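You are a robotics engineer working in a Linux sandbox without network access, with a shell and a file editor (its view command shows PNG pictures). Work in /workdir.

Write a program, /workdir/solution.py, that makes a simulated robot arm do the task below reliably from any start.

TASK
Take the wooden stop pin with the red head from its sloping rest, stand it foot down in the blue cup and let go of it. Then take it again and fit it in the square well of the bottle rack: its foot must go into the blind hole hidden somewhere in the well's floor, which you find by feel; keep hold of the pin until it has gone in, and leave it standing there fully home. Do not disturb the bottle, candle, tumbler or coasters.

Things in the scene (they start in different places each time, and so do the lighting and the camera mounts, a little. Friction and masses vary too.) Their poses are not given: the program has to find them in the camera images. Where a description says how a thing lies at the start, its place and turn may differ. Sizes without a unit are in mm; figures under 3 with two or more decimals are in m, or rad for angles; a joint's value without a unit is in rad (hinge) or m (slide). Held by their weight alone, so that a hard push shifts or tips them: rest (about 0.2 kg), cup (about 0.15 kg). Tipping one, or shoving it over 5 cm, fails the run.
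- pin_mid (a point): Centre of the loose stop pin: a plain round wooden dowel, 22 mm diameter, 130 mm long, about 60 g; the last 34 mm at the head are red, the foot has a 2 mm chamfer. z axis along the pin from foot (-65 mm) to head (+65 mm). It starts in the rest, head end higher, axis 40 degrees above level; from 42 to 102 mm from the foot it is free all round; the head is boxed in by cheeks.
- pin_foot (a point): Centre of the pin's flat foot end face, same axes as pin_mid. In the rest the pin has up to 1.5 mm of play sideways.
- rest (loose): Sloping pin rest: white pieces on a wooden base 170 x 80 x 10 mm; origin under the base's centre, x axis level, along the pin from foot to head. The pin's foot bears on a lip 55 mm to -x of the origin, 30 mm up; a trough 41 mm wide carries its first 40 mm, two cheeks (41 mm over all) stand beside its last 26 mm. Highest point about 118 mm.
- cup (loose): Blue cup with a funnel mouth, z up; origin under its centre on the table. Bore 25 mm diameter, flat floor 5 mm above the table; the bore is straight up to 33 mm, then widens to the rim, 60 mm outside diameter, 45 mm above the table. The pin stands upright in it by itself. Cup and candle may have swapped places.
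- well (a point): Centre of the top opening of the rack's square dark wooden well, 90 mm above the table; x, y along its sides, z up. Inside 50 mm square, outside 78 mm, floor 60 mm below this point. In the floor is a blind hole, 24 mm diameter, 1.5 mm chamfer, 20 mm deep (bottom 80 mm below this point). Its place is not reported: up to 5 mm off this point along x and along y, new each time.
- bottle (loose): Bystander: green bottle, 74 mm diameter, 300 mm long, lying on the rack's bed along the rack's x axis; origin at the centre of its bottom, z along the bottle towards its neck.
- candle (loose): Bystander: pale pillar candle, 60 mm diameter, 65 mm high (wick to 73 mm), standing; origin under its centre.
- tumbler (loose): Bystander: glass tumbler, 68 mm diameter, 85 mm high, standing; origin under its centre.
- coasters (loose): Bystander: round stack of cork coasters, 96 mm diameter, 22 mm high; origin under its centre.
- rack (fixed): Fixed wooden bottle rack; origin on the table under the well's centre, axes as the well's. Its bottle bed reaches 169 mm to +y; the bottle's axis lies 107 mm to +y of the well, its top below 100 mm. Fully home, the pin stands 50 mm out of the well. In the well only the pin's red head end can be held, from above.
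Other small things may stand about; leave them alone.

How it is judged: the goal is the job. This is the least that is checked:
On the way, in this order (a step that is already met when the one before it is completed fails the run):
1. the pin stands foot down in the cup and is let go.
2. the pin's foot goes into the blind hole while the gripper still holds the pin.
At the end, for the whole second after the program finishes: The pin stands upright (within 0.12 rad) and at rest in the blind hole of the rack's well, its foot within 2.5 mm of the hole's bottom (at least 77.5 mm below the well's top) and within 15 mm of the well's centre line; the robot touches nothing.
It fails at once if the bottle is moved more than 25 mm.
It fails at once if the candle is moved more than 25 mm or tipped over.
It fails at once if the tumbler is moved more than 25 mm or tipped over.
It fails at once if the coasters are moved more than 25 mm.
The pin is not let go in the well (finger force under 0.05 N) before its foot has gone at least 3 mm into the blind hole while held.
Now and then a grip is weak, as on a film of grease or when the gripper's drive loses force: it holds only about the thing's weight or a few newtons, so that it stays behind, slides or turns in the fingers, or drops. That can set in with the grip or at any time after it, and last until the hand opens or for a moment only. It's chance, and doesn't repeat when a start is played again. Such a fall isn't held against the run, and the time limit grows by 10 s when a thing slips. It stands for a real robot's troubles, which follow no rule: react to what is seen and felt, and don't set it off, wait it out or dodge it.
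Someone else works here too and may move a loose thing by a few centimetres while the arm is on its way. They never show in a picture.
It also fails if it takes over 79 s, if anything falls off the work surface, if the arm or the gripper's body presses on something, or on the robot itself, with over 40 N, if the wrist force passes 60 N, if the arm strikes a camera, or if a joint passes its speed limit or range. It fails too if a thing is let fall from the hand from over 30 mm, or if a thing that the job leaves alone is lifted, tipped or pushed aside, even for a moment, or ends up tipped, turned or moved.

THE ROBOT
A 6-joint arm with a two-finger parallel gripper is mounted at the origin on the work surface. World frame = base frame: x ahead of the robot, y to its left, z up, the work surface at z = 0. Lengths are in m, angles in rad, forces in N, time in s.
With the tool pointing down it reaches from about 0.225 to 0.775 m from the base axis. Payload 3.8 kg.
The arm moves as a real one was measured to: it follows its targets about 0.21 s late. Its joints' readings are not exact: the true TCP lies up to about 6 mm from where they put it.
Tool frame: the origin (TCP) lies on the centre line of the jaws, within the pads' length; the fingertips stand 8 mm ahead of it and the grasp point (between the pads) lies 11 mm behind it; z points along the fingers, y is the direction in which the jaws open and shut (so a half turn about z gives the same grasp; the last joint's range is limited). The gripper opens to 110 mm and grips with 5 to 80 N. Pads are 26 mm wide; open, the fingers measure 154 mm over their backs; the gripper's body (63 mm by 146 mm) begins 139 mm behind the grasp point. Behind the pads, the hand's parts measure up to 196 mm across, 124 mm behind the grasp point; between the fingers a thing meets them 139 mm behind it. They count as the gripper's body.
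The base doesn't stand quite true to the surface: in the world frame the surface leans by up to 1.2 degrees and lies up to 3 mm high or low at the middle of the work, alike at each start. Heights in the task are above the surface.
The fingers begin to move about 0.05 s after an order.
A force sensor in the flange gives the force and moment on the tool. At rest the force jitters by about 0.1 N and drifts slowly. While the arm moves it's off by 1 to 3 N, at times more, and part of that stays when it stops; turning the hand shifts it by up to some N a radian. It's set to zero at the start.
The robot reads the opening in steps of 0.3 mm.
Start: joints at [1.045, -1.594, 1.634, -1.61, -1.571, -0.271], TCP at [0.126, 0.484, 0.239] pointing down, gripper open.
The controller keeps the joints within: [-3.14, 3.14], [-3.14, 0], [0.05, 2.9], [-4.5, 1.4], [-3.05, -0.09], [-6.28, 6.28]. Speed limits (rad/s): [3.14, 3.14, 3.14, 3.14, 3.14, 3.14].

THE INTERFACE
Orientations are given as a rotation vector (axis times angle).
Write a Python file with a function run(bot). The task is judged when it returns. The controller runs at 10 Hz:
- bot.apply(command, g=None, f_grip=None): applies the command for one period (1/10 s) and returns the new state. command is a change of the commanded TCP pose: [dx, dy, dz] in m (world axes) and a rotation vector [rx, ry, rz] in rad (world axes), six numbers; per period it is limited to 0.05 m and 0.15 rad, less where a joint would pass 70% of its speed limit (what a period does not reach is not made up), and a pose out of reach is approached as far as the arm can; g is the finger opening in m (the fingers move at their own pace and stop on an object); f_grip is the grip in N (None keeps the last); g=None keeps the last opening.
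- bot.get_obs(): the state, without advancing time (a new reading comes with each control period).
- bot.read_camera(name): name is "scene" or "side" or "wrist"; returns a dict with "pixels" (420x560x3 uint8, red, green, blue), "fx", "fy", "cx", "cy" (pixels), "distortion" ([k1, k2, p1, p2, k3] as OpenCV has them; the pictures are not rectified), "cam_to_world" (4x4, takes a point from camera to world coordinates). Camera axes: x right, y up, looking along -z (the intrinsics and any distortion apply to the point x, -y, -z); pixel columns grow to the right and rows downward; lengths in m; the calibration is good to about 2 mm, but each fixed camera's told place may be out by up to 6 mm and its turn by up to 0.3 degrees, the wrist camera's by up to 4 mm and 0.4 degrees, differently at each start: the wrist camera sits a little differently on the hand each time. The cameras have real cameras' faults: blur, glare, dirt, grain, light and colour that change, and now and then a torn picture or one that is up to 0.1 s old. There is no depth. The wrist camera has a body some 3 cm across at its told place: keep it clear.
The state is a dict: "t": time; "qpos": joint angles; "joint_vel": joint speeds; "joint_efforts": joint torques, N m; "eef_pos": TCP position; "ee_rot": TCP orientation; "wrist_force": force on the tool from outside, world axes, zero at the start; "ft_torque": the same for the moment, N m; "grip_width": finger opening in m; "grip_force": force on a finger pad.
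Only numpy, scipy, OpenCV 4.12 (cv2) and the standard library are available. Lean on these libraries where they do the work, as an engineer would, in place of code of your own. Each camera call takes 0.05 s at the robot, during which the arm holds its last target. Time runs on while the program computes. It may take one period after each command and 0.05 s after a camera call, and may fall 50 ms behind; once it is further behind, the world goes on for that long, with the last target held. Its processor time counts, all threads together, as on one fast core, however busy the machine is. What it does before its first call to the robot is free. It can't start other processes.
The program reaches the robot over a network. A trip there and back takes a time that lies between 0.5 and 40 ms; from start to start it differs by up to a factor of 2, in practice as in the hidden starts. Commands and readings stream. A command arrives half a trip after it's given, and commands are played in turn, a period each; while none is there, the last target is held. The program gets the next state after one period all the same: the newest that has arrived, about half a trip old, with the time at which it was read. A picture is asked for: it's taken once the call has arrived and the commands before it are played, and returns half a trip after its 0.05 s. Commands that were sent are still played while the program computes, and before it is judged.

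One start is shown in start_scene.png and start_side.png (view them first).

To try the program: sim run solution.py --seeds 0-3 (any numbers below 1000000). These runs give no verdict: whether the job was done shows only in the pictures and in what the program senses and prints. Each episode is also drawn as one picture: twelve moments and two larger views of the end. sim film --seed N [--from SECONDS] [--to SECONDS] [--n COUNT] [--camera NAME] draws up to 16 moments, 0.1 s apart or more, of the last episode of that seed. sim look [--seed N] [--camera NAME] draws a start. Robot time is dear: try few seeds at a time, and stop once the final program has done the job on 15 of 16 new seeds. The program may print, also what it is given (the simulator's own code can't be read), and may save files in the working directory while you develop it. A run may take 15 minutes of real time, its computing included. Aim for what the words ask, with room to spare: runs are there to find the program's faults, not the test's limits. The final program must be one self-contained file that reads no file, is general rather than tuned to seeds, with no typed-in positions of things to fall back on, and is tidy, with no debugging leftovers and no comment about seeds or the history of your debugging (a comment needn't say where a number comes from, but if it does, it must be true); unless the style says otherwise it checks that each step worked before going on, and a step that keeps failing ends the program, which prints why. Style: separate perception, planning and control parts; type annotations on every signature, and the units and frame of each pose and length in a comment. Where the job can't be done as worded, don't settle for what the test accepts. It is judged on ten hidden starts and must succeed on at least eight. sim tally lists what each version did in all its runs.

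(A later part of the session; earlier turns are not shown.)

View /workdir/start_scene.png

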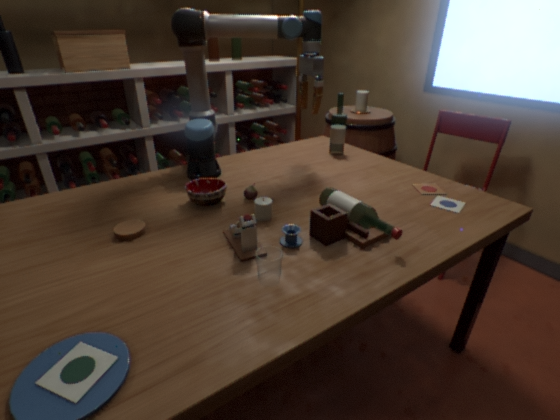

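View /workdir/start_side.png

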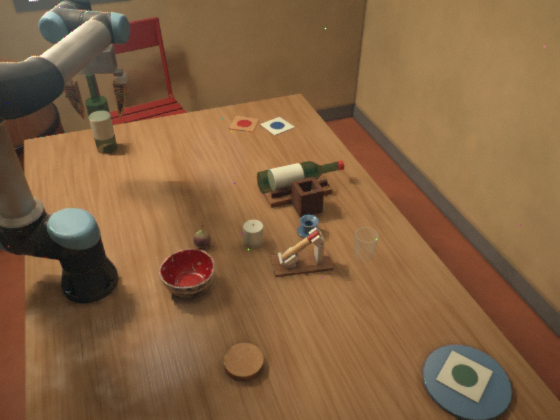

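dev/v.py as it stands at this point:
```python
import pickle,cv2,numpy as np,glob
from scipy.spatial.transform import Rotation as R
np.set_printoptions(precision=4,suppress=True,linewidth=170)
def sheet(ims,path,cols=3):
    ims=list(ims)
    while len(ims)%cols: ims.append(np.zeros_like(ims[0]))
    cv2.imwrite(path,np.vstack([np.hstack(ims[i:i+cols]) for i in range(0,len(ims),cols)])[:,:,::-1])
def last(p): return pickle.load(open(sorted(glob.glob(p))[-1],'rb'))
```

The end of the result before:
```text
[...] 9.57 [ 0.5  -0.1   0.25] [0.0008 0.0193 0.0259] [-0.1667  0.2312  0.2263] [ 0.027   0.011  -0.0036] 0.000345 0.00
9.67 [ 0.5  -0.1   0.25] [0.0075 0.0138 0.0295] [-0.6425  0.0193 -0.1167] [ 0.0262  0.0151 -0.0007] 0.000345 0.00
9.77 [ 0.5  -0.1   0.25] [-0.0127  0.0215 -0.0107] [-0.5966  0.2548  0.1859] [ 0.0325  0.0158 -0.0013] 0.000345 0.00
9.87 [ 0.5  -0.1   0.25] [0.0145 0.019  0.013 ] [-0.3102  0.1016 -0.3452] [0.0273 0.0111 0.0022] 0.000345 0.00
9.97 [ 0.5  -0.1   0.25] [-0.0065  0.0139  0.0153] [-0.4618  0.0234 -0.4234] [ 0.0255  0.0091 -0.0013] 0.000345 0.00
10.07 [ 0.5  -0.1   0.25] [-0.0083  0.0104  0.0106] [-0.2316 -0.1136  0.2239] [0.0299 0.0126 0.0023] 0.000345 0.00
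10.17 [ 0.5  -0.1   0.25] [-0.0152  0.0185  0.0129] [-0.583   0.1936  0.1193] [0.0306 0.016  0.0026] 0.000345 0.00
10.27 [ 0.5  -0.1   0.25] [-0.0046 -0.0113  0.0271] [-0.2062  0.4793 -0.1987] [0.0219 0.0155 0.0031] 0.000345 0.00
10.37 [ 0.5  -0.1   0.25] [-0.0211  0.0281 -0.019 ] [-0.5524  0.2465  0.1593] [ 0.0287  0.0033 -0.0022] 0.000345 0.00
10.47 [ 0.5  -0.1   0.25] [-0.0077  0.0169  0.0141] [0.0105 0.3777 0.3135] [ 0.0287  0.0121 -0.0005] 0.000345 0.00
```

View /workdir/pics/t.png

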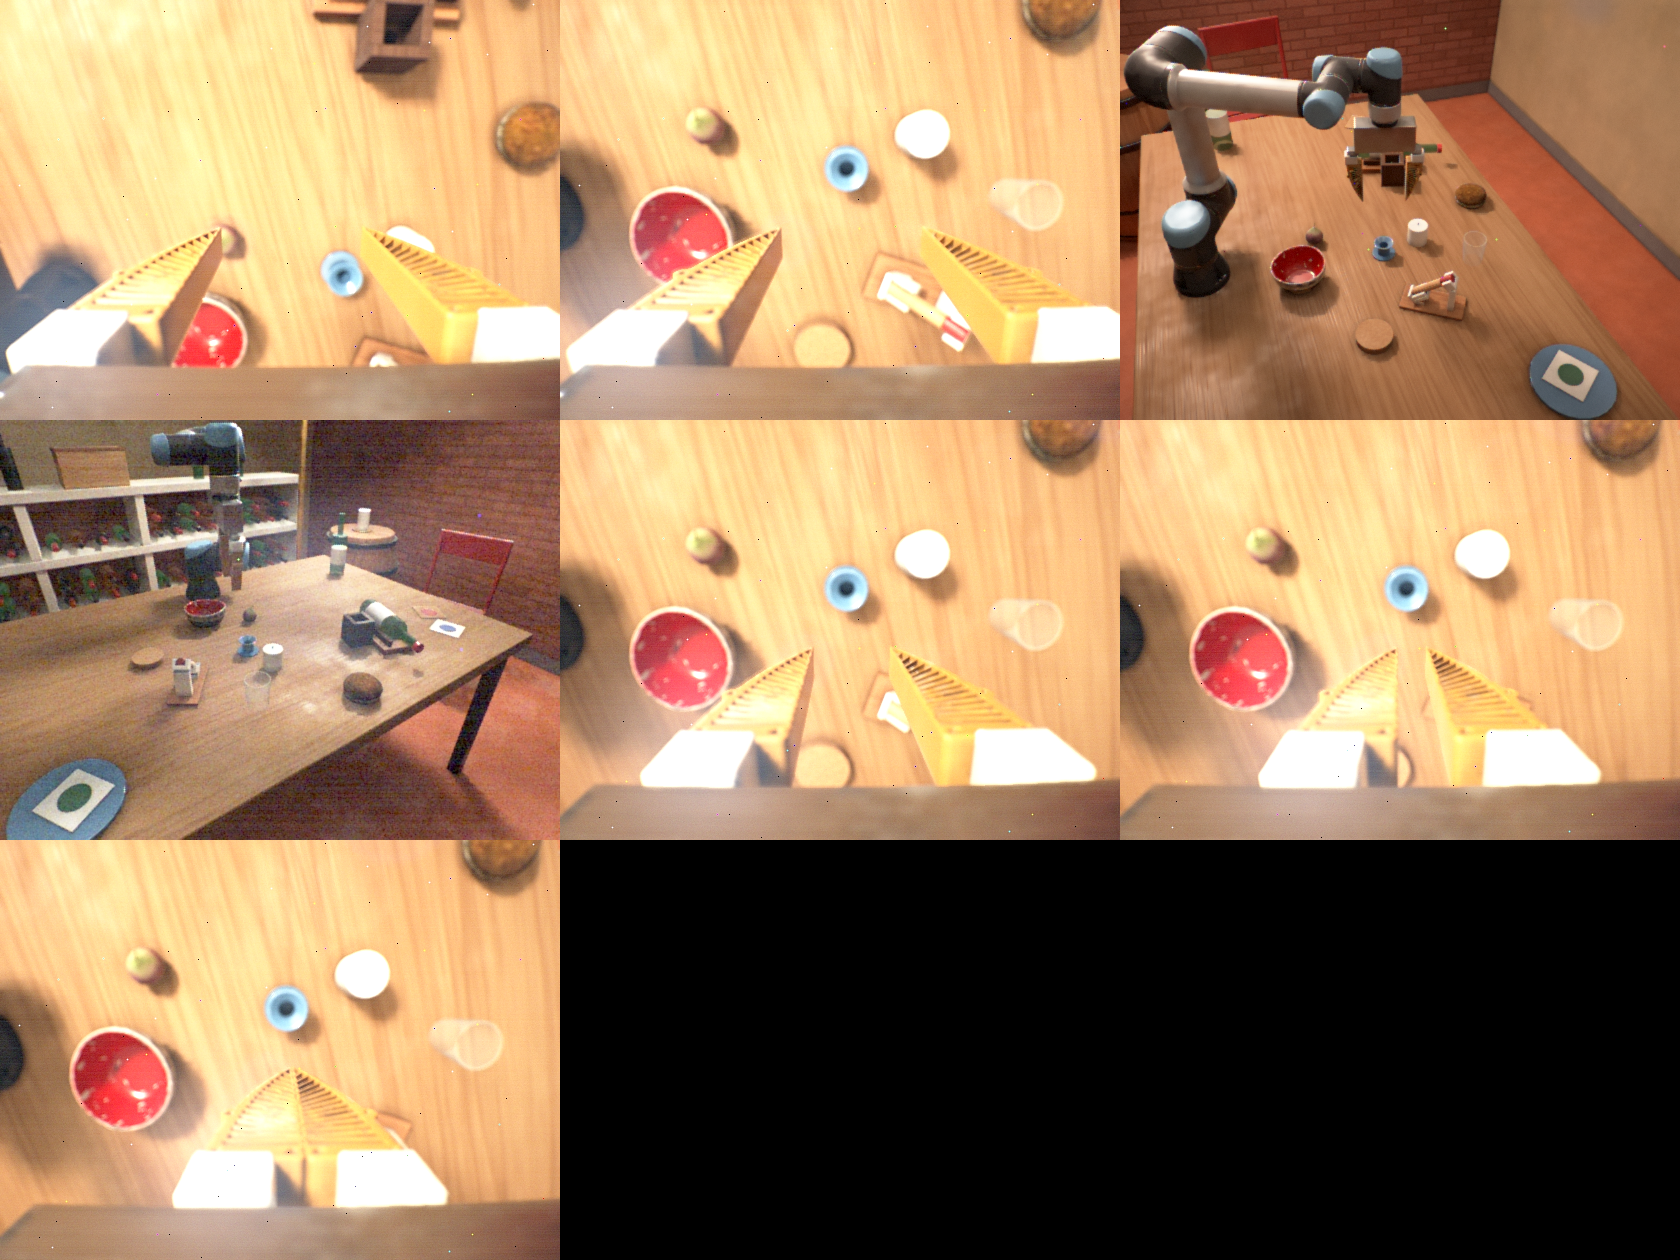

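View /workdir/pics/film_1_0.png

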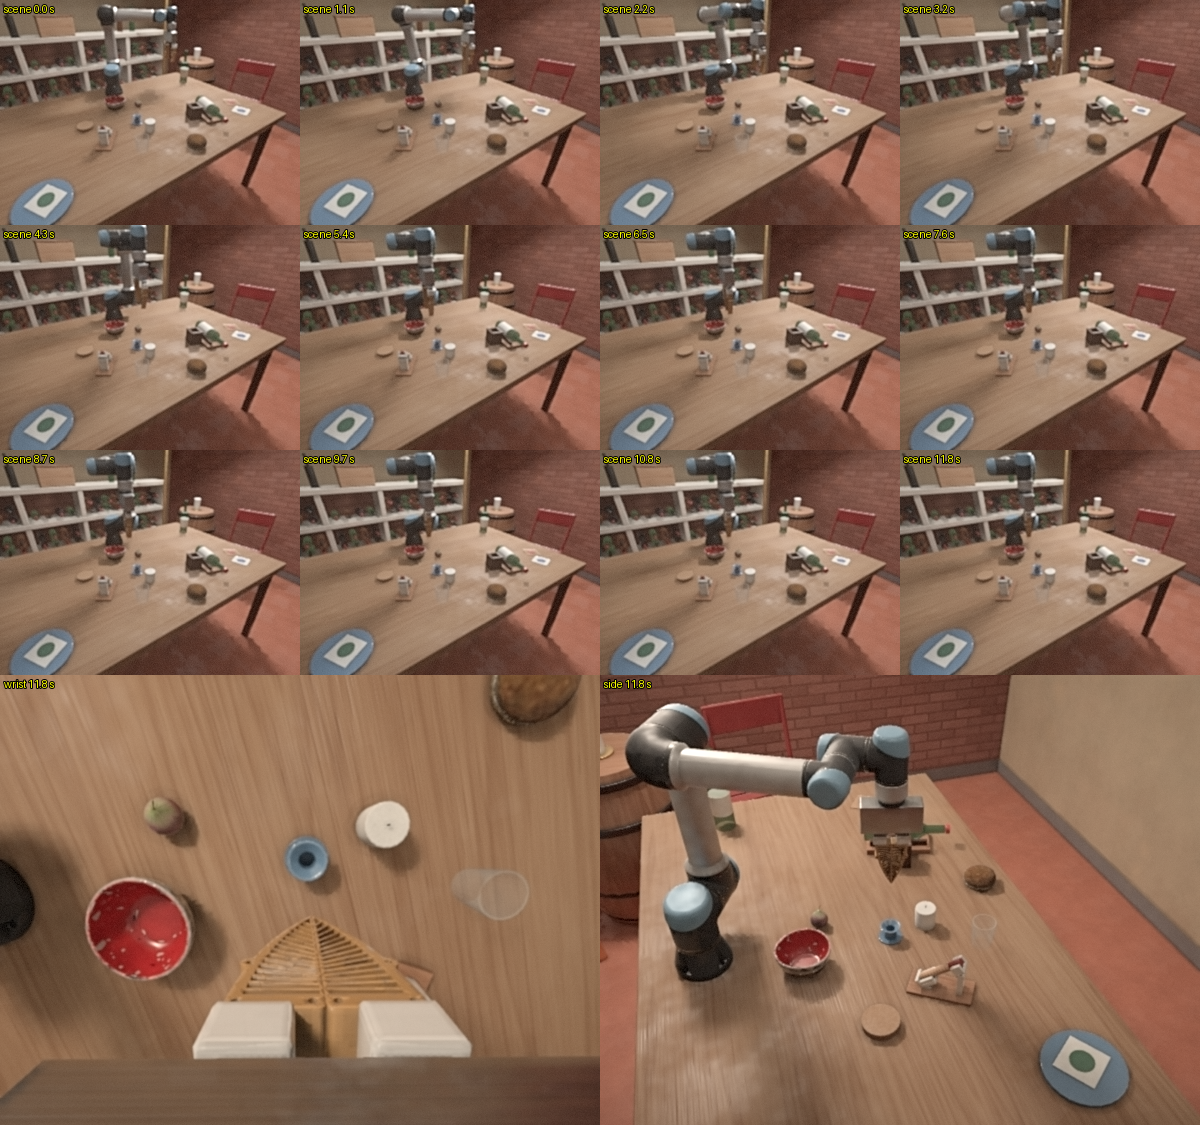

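```bash
cd /workdir; cat > dev/explore2.py <<'EOF'
import numpy as np, pickle, time, os
def run(bot):
    pics=[]
    for n in ('scene','side','wrist','scene','side'):
        pics.append((n,bot.read_camera(n),bot.get_obs()))
    pickle.dump(pics,open('data/s_%d.pkl'%int(time.time()*1000),'wb'))
EOF
time sim run dev/explore2.py --seeds 0-23 | tail -5; ls data
cd dev; cat > a2.py <<'EOF'
from v import *
S=[pickle.load(open(f,'rb')) for f in sorted(glob.glob('../data/s_*'))]
sheet([cv2.resize(s[1][1]['pixels'][110:350,170:450],None,fx=1.2,fy=1.2,interpolation=cv2.INTER_CUBIC) for s in S],'../pics/t.png',6)
sheet([cv2.resize(s[0][1]['pixels'][150:320,130:440],None,fx=1.5,fy=1.5,interpolation=cv2.INTER_CUBIC) for s in S],'../pics/t2.png',4)
sheet([cv2.resize(s[2][1]['pixels'],None,fx=.6,fy=.6) for s in S],'../pics/t3.png',6)
for s in S[:8]:
    n,c,o=s[2]
    T=np.eye(4);T[:3,:3]=R.from_rotvec(o['ee_rot']).as_matrix();T[:3,3]=o['eef_pos']
    M=np.linalg.inv(T)@c['cam_to_world'];print(M[:3,3],R.from_matrix(M[:3,:3]).as_rotvec(),c['fx'],c['cx'],o['t'],s[0][1]['cam_to_world'][:3,3],s[1][1]['cam_to_world'][:3,3],o['eef_pos'])
EOF
python3 a2.py
```

View /workdir/pics/t.png

View /workdir/pics/t2.png

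View /workdir/pics/t3.png

```text
seed 22: ran (1.57 s)
  peaks (forces smoothed over 0.04 s; joint_speed as a share of its limit): {'wrist_N': 0.02, 'joint_speed': 0.0}
seed 23: ran (1.56 s)
  peaks (forces smoothed over 0.04 s; joint_speed as a share of its limit): {'wrist_N': 0.02, 'joint_speed': 0.0}
24 run
e1_1799215990492.pkl
s_1799216059626.pkl
s_1799216062493.pkl
s_1799216063898.pkl
s_1799216066201.pkl
s_1799216101937.pkl
s_1799216102008.pkl
s_1799216107767.pkl
s_1799216109389.pkl
s_1799216154641.pkl
s_1799216157165.pkl
s_1799216160207.pkl
s_1799216161164.pkl
s_1799216207648.pkl
s_1799216207661.pkl
s_1799216208892.pkl
s_1799216209576.pkl
s_1799216248440.pkl
s_1799216249911.pkl
s_1799216250766.pkl
s_1799216251779.pkl
s_1799216284697.pkl
s_1799216287343.pkl
s_1799216287376.pkl
s_1799216289999.pkl
[-0.0737  0.0075 -0.213 ] [ 2.1018 -2.1023 -0.238 ] 292.0166666666667 279.5 0.1583 [ 1.3378 -0.5178  0.6203] [ 0.1537 -1.1363  1.1215] [0.126  0.4839 0.2391]
[-0.0736  0.0075 -0.2131] [ 2.1018 -2.1023 -0.238 ] 292.0166666666667 279.5 0.1583 [ 1.3566 -0.5105  0.6051] [ 0.1498 -1.1179  1.1589] [0.126  0.4839 0.2391]
[-0.0737  0.0075 -0.2131] [ 2.1019 -2.1022 -0.238 ] 292.0166666666667 279.5 0.1583 [ 1.3412 -0.542   0.5839] [ 0.1529 -1.1214  1.1368] [0.126  0.4839 0.2391]
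[-0.0737  0.0075 -0.2131] [ 2.1017 -2.1023 -0.238 ] 292.0166666666667 279.5 0.1583 [ 1.3564 -0.5273  0.6076] [ 0.1333 -1.1124  1.1218] [0.126  0.4839 0.2391]
[-0.0737  0.0075 -0.213 ] [ 2.1017 -2.1023 -0.238 ] 292.0166666666667 279.5 0.1583 [ 1.3531 -0.5023  0.6073] [ 0.1681 -1.1494  1.1516] [0.126  0.4839 0.2391]
[-0.0737  0.0075 -0.2131] [ 2.1018 -2.1023 -0.238 ] 292.0166666666667 279.5 0.1583 [ 1.3443 -0.5309  0.6079] [ 0.1352 -1.1239  1.1407] [0.126  0.4839 0.2391]
[-0.0736  0.0075 -0.2131] [ 2.1018 -2.1024 -0.238 ] 292.0166666666667 279.5 0.1583 [ 1.3398 -0.5254  0.6134] [ 0.1538 -1.134   1.135 ] [0.126  0.4839 0.2391]
[-0.0736  0.0075 -0.213 ] [ 2.1018 -2.1023 -0.2381] 292.0166666666667 279.5 0.1583 [ 1.3304 -0.5338  0.5826] [ 0.1359 -1.1396  1.1412] [0.126  0.4839 0.2391]

real	4m17.158s
user	0m0.068s
sys	0m0.017s
```

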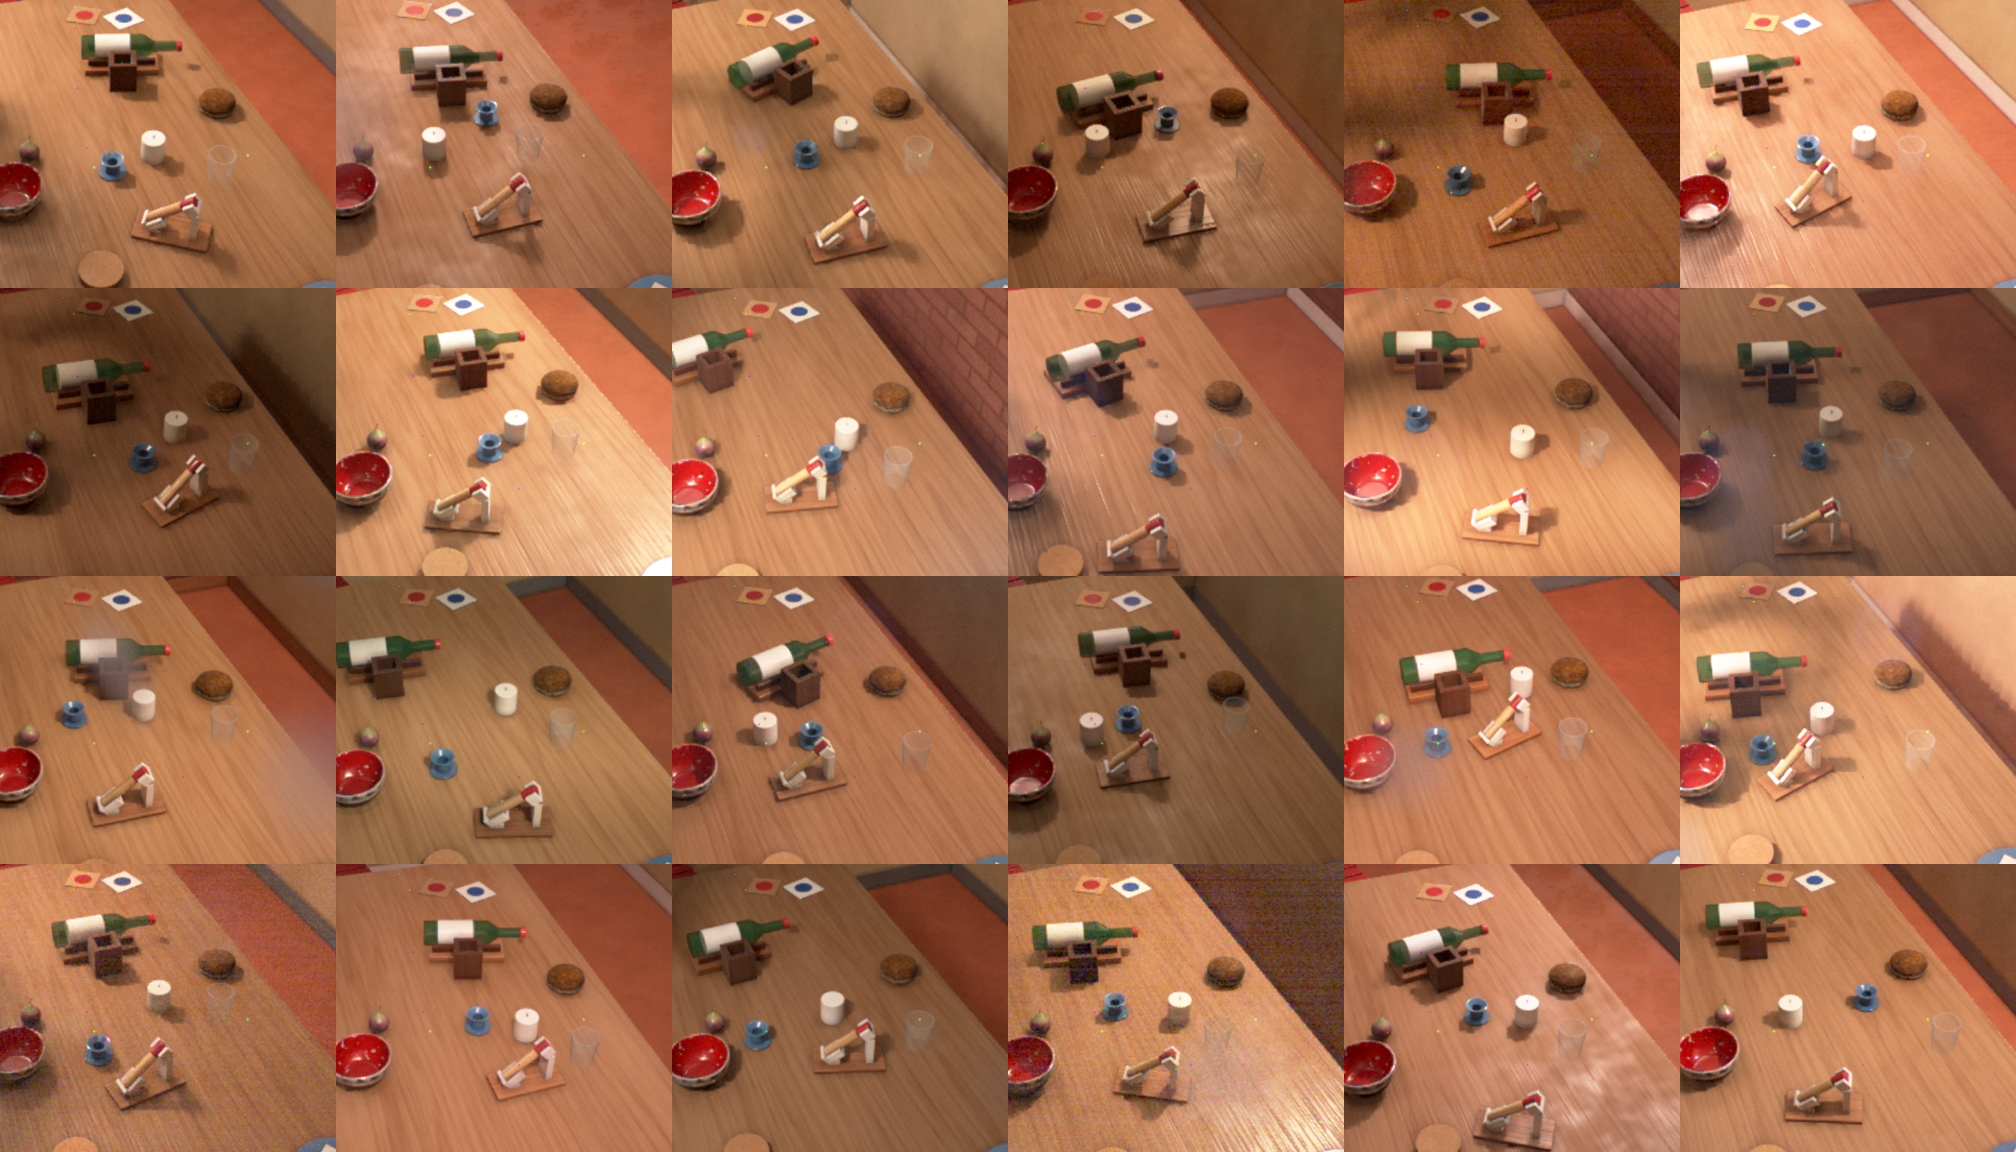

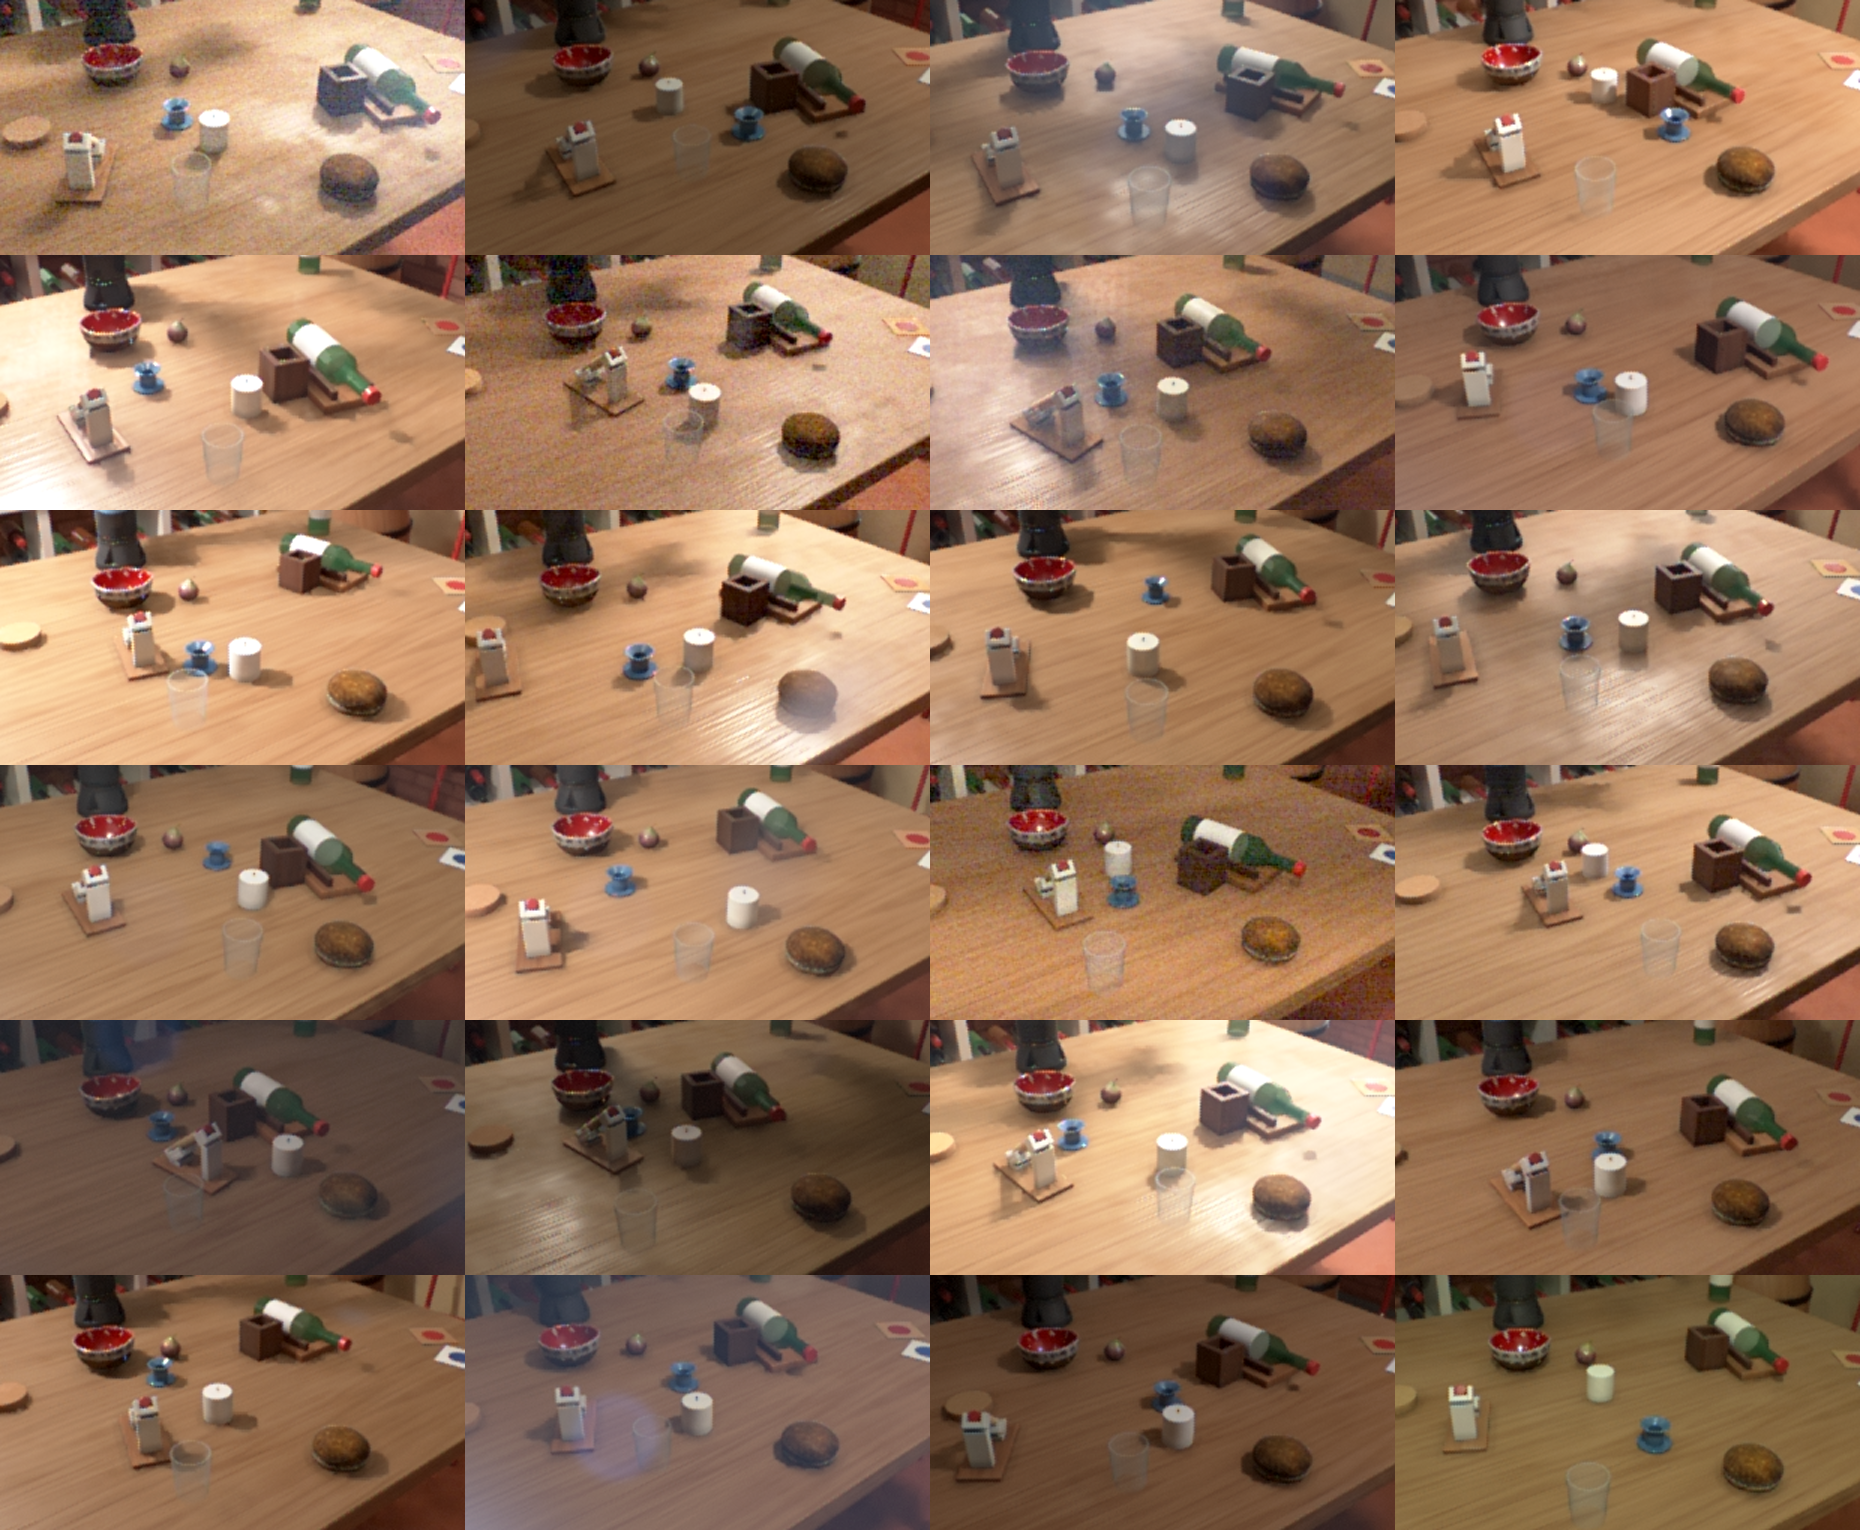

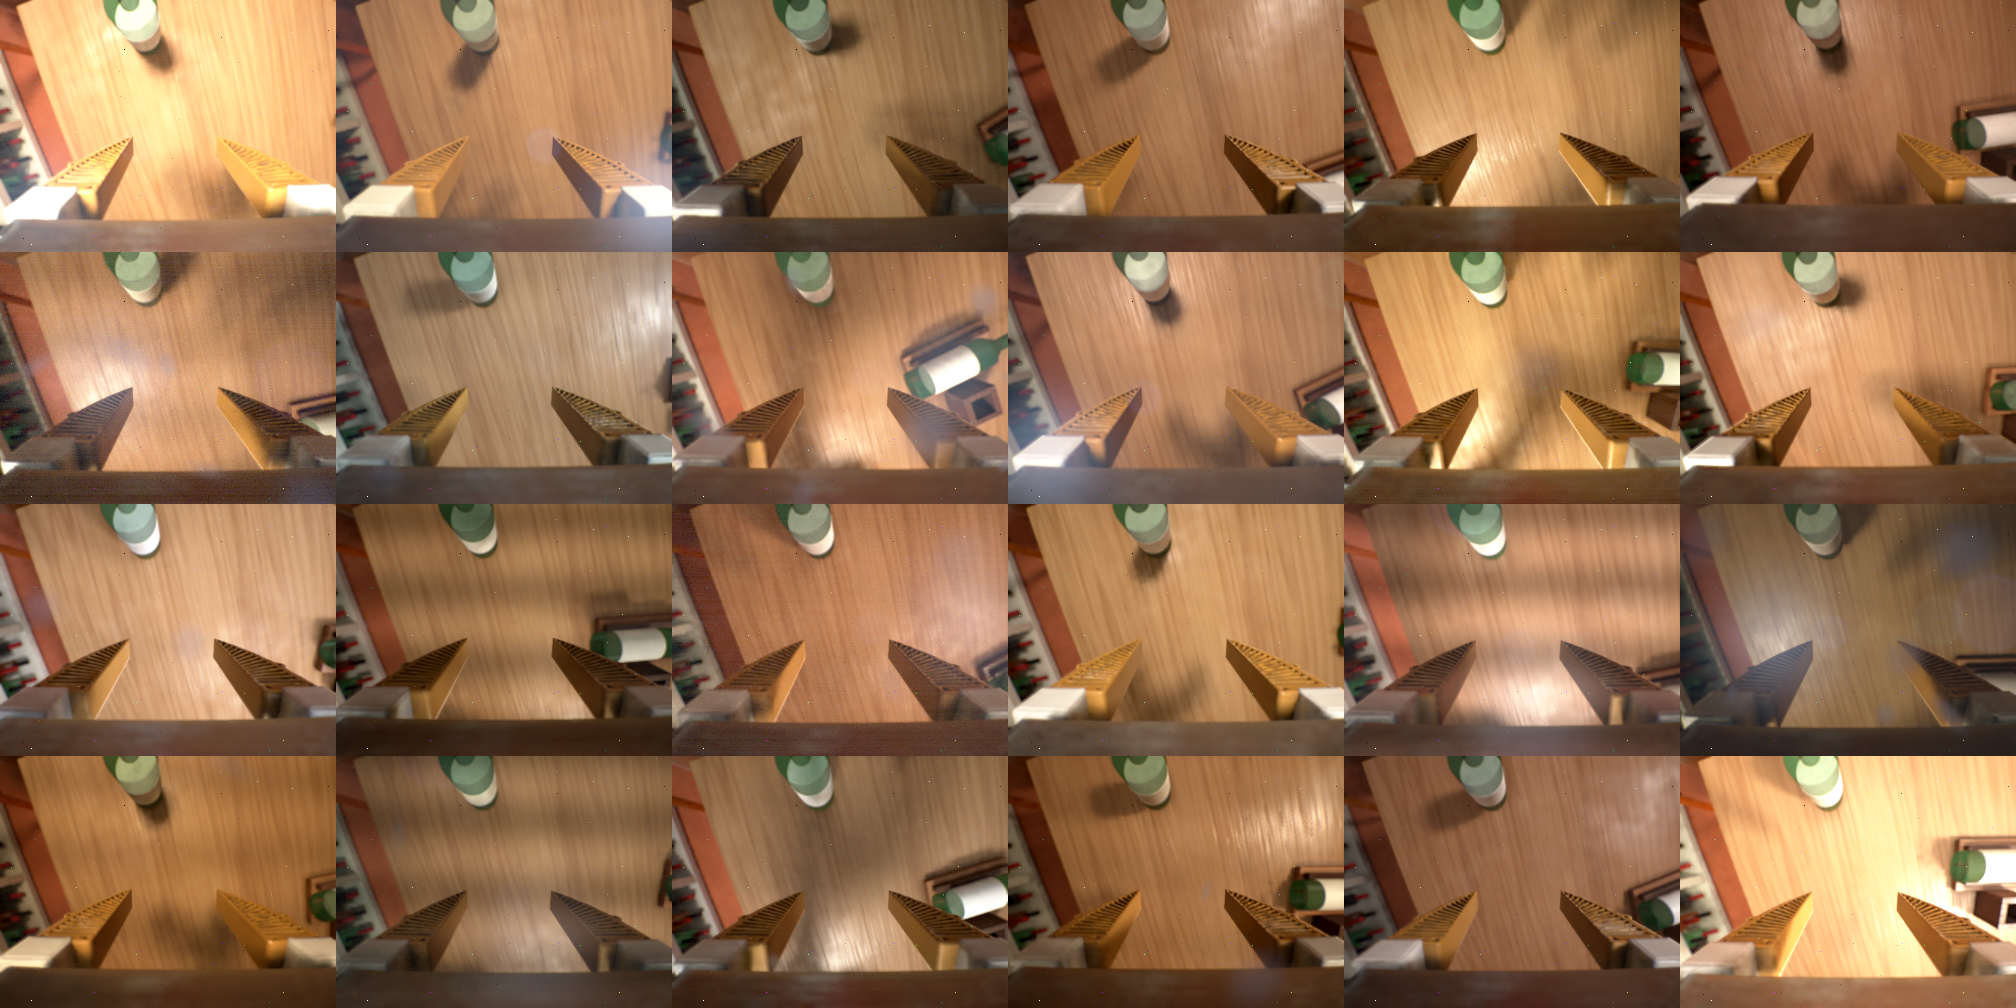

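```bash
cd /workdir/dev; cat > a3.py <<'EOF'
from v import *
log,pics=last('../data/e1*')
def fk(q):
    d=[.1625,0,0,.1333,.0997,.0996];a=[0,-.425,-.3922,0,0,0];al=[np.pi/2,0,0,np.pi/2,-np.pi/2,0]
    T=np.diag([-1.,-1,1,1])
    for i in range(6):
        c,s,ca,sa=np.cos(q[i]),np.sin(q[i]),np.cos(al[i]),np.sin(al[i])
        T=T@np.array([[c,-s*ca,s*sa,a[i]*c],[s,c*ca,-c*sa,a[i]*s],[0,sa,ca,d[i]],[0,0,0,1]])
    return T
for p,r,o in log[::12]:
    T=np.eye(4);T[:3,:3]=R.from_rotvec(o['ee_rot']).as_matrix();T[:3,3]=o['eef_pos']
    M=np.linalg.inv(fk(o['qpos']))@T;print(M[:3,3],R.from_matrix(M[:3,:3]).as_rotvec(),o['qpos'])
S=[pickle.load(open(f,'rb')) for f in sorted(glob.glob('../data/s_*'))]
def feat(im):
    im=cv2.GaussianBlur(im.astype(np.float32),(0,0),0.8)
    l=np.log(im+8)
    sm=cv2.resize(np.clip(im,0,255).astype(np.uint8),None,fx=.25,fy=.25,interpolation=cv2.INTER_AREA)
    bg=np.log(cv2.resize(cv2.medianBlur(sm,25),im.shape[1::-1]).astype(np.float32)+8)
    d=l-bg
    return np.dstack([d[...,0]-d[...,1],d.mean(2),d[...,2]-d[...,0]])
ims=[]
for s in S:
    f=feat((s[1][1]['pixels']/2.+s[4][1]['pixels']/2.))[110:350,170:450]
    ims.append(cv2.resize(np.clip(128+f*[200,100,128],0,255).astype(np.uint8),None,fx=1.2,fy=1.2))
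sheet(ims,'../pics/t.png',6)
EOF
python3 a3.py
```

View /workdir/pics/t.png

```text
[-0.0006 -0.0003  0.2332] [ 0.     -0.      1.5708] [ 1.0444 -1.5945  1.6339 -1.6103 -1.5708 -0.2715]
[-0.0004 -0.0005  0.2332] [-0.      0.      1.5708] [ 0.5696 -1.7987  1.767  -1.5393 -1.5708 -0.7465]
[-0.     -0.0007  0.2332] [0.     0.     1.5708] [-0.056  -1.7015  1.6301 -1.4994 -1.5709 -1.3717]
[ 0.     -0.0007  0.2332] [0.     0.     1.5708] [-0.1574 -1.6822  1.6251 -1.5138 -1.5707 -1.4737]
[ 0.0002 -0.0007  0.2332] [-0.      0.      1.5708] [-0.4618 -1.5717  1.5833 -1.5824 -1.5708 -1.7777]
[ 0.0002 -0.0007  0.2332] [-0.      0.      1.5708] [-0.4633 -1.5708  1.5827 -1.5828 -1.5708 -1.7793]
[ 0.0002 -0.0007  0.2332] [0.     0.     1.5708] [-0.4633 -1.5708  1.5828 -1.5828 -1.5708 -1.7793]
[ 0.0002 -0.0007  0.2332] [0.     0.     1.5708] [-0.4633 -1.5708  1.5827 -1.5828 -1.5708 -1.7793]
[ 0.0002 -0.0007  0.2332] [0.     0.     1.5708] [-0.4633 -1.5708  1.5828 -1.5827 -1.5708 -1.7793]
```

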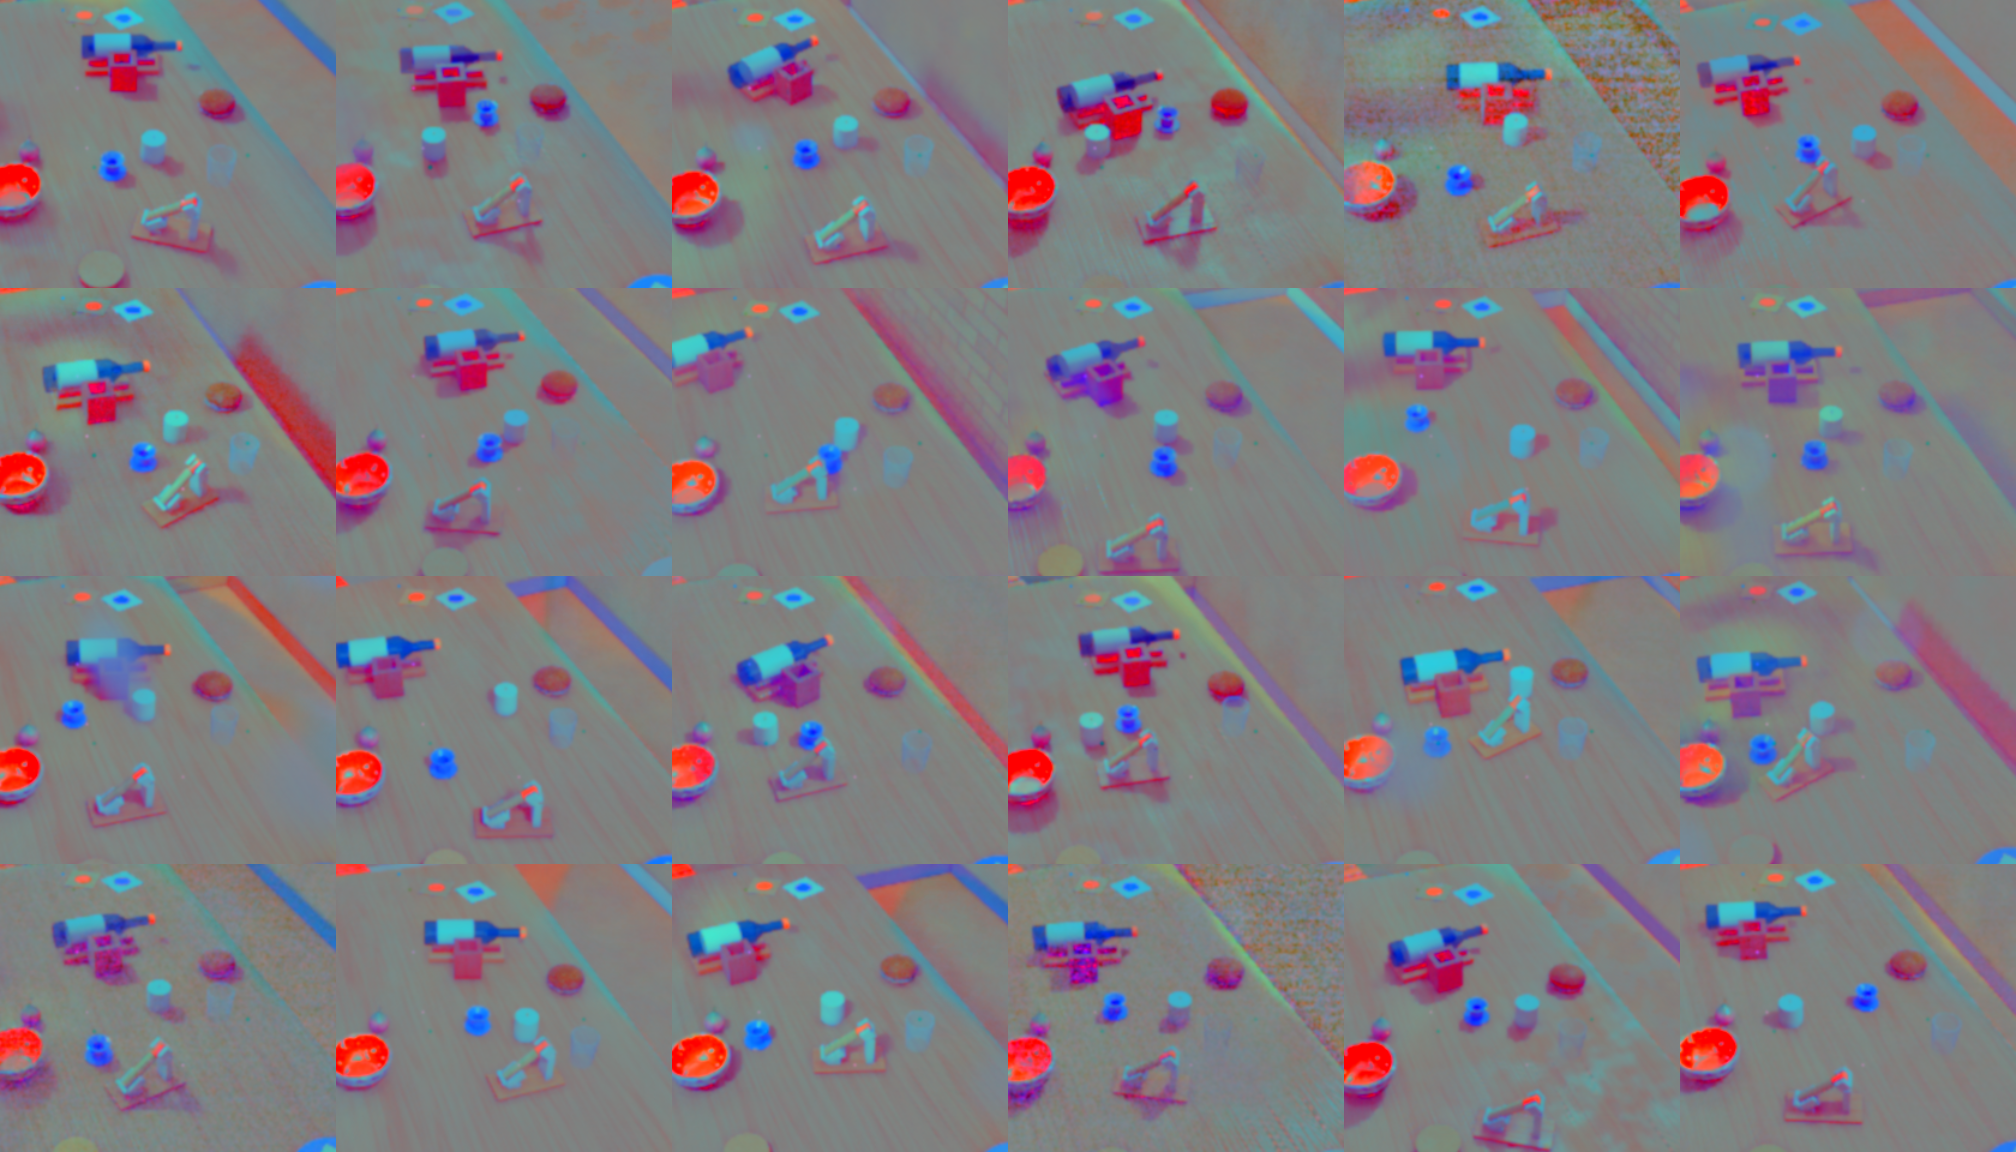

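```bash
cd /workdir/dev; cat > coarse.py <<'EOF'
import numpy as np, cv2
def project(c,P):
    T=c['cam_to_world'];Q=(P-T[:3,3])@T[:3,:3]
    z=np.maximum(-Q[...,2],1e-3);x=Q[...,0]/z;y=-Q[...,1]/z
    k1,k2,p1,p2,k3=c['distortion'];r=np.minimum(x*x+y*y,2);f=1+r*(k1+r*(k2+r*k3))
    return np.stack([c['fx']*(x*f+2*p1*x*y+p2*(r+2*x*x))+c['cx'],c['fy']*(y*f+p1*(r+2*y*y)+2*p2*x*y)+c['cy']],-1)
def feat(im):
    im=cv2.GaussianBlur(im.astype(np.float32),(0,0),0.9)
    l=np.log(im+8)
    sm=cv2.resize(np.clip(im,0,255).astype(np.uint8),None,fx=.25,fy=.25,interpolation=cv2.INTER_AREA)
    bg=np.log(cv2.resize(cv2.medianBlur(sm,25),im.shape[1::-1]).astype(np.float32)+8)
    d=l-bg
    a=d[...,0]-d[...,1];L=d.mean(2);b=d[...,2]-d[...,0]
    ramp=lambda v,lo,hi:np.clip((v-lo)/(hi-lo),0,1)
    return dict(red=ramp(a,.1,.45),blue=ramp(b,.55,1.0)*ramp(d[...,2]-d[...,1],.1,.35),green=ramp(-a,.2,.6)*ramp(-L,0,.3),white=ramp(b,.1,.35)*ramp(L,-.3,0)*ramp(-b,-1.1,-.8),dark=ramp(-L,.1,.6))
u=np.array([np.cos(.698),0,np.sin(.698)]);f=np.array([-.055,0,.03])
ring=lambda r,z,n:[(r*np.cos(t),r*np.sin(t),z) for t in np.arange(n)*2*np.pi/n]
TP=dict(rest=[('red',1,[f+u*s+[0,0,.006] for s in(.103,.112,.121)]),('white',1,[(.045,0,.03),(.045,0,.05),(.045,0,.07)]),('white',1,[(-.055,0,.02),(-.045,.016,.035),(-.045,-.016,.035)]),('red',-1,ring(.07,.1,8)),('white',-1,ring(.11,.0,8))],
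 cup=[('blue',1,ring(.018,.04,6)+ring(.02,.01,6)),('blue',-1,ring(.07,.02,8))],
 rack=[('dark',1,ring(.03,.08,6)+ring(.03,.03,6)),('green',.5,[(x,.107,.06) for x in(-.1,.07,.1,.13)]),('white',.5,[(x,.107,.07) for x in(-.06,-.03,0,.02)]),('dark',-.5,[(.08,-.06,0),(-.08,-.06,0),(0,-.1,0)])])
def search(cams,name):
    st=.005;xs=np.arange(0,1.05,st);ys=np.arange(-.75,.75,st);X,Y=np.meshgrid(xs,ys,indexing='ij');m=36
    F=[feat(c['pixels']) for c in cams];cache={}
    def pm(ch,z):
        z=round(z/.005)*.005
        if (ch,z) not in cache:
            P=np.dstack([X,Y,X*0+z]);cache[ch,z]=sum(cv2.remap(f[ch],project(c,P).astype(np.float32),None,cv2.INTER_LINEAR) for c,f in zip(cams,F))/len(cams)
        return cache[ch,z]
    best=[]
    for yaw in (np.radians(np.arange(-180,180,8)) if name!='cup' else [0]):
        S=0;c,s=np.cos(yaw),np.sin(yaw)
        for ch,w,pts in TP[name]:
            for p in pts:
                i=round((c*p[0]-s*p[1])/st);j=round((s*p[0]+c*p[1])/st)
                S=S+w/len(pts)*pm(ch,p[2])[m+i:len(xs)-m+i,m+j:len(ys)-m+j]
        k=np.unravel_index(S.argmax(),S.shape);best.append((S[k],xs[m+k[0]],ys[m+k[1]],yaw))
    return np.array(max(best))
EOF
cat > a4.py <<'EOF'
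from v import *
from coarse import *
S=[pickle.load(open(f,'rb')) for f in sorted(glob.glob('../data/s_*'))]
for s in S:
    print(*[search([s[0][1],s[1][1]],n) for n in TP])
EOF
python3 a4.py
```

```text
[ 1.5682  0.785  -0.57   -2.7227] [ 0.6223  0.51   -0.06    0.    ] [ 1.5733  0.66    0.255  -0.0698]
[ 2.1914  0.59   -0.25   -0.0698] [0.6459 0.69   0.085  0.    ] [ 1.4102  0.605   0.2    -0.2094]
[ 1.6266  0.55   -0.315  -0.2094] [ 0.4562  0.75   -0.56    0.    ] [1.5334 0.655  0.215  0.4887]
[ 1.993   0.57   -0.245  -0.3491] [0.4096 0.68   0.065  0.    ] [1.5599 0.54   0.09   0.0698]
[ 1.6222  0.565  -0.275   0.0698] [ 0.6516  0.48   -0.12    0.    ] [ 1.6573  0.655   0.105  -0.0698]
[ 1.5938  0.79   -0.565  -2.4435] [ 0.5578  0.745  -0.56    0.    ] [ 1.4783  0.48    0.25   -0.0698]
[ 1.7161  0.77   -0.57    0.6283] [ 0.5583  0.58   -0.08    0.    ] [1.6865 0.525  0.115  0.0698]
[ 2.0887  0.44   -0.25   -0.6283] [ 0.7318  0.585  -0.08    0.    ] [ 1.7445  0.66    0.21   -0.0698]
[ 1.9542  0.51   -0.18   -0.0698] [ 0.6415  0.62   -0.09    0.    ] [1.5926 0.44   0.295  0.3491]
[ 1.7203  0.78   -0.57    0.3491] [ 0.6773  0.605  -0.11    0.    ] [1.594  0.55   0.195  0.2094]
[ 1.5087  0.515  -0.295  -0.6283] [0.7473 0.425  0.105  0.    ] [ 1.767   0.505   0.26   -0.0698]
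[ 1.585   0.78   -0.565   0.2094] [ 0.3387  0.57   -0.065   0.    ] [ 1.5081  0.57    0.205  -0.2094]
[ 2.556   0.49   -0.235  -0.0698] [0.8261 0.46   0.09   0.    ] [ 1.3899  0.58    0.165  -0.2094]
[ 2.4746  0.56   -0.32   -0.2094] [ 0.8352  0.47   -0.105   0.    ] [ 1.6475  0.43    0.225  -0.0698]
[ 2.0826  0.53   -0.18   -0.0698] [ 0.7894  0.58   -0.055   0.    ] [1.8629 0.62   0.11   0.3491]
[ 1.515   0.805  -0.56   -2.7227] [0.7274 0.56   0.04   0.    ] [ 1.6447  0.625   0.215  -0.0698]
[ 1.8902  0.615  -0.085   0.3491] [ 0.3704  0.45   -0.06    0.    ] [ 1.5261  0.54    0.075  -0.0698]
[ 1.4476  0.815  -0.565  -3.002 ] [ 0.4527  0.43   -0.06    0.    ] [ 1.5568  0.455   0.115  -0.0698]
[ 1.8394  0.525  -0.245   0.2094] [ 0.5488  0.455  -0.13    0.    ] [1.4165 0.59   0.19   0.0698]
[ 1.9493  0.625  -0.22    0.0698] [ 0.6581  0.57   -0.025   0.    ] [ 1.8333  0.62    0.19   -0.0698]
[ 2.1995  0.605  -0.18   -0.2094] [ 0.779  0.425 -0.045  0.   ] [1.8345 0.48   0.225  0.2094]
[ 1.6781  0.49    0.38   -0.9076] [0.5513 0.525  0.045  0.    ] [ 1.5456  0.495   0.205  -0.0698]
[ 2.2022  0.52   -0.335  -0.6283] [0.6592 0.575  0.035  0.    ] [1.8221 0.56   0.2    0.2094]
[ 1.9023  0.465   0.46   -0.9076] [ 0.9327  0.69   -0.005   0.    ] [ 1.7971  0.475   0.29   -0.0698]
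```

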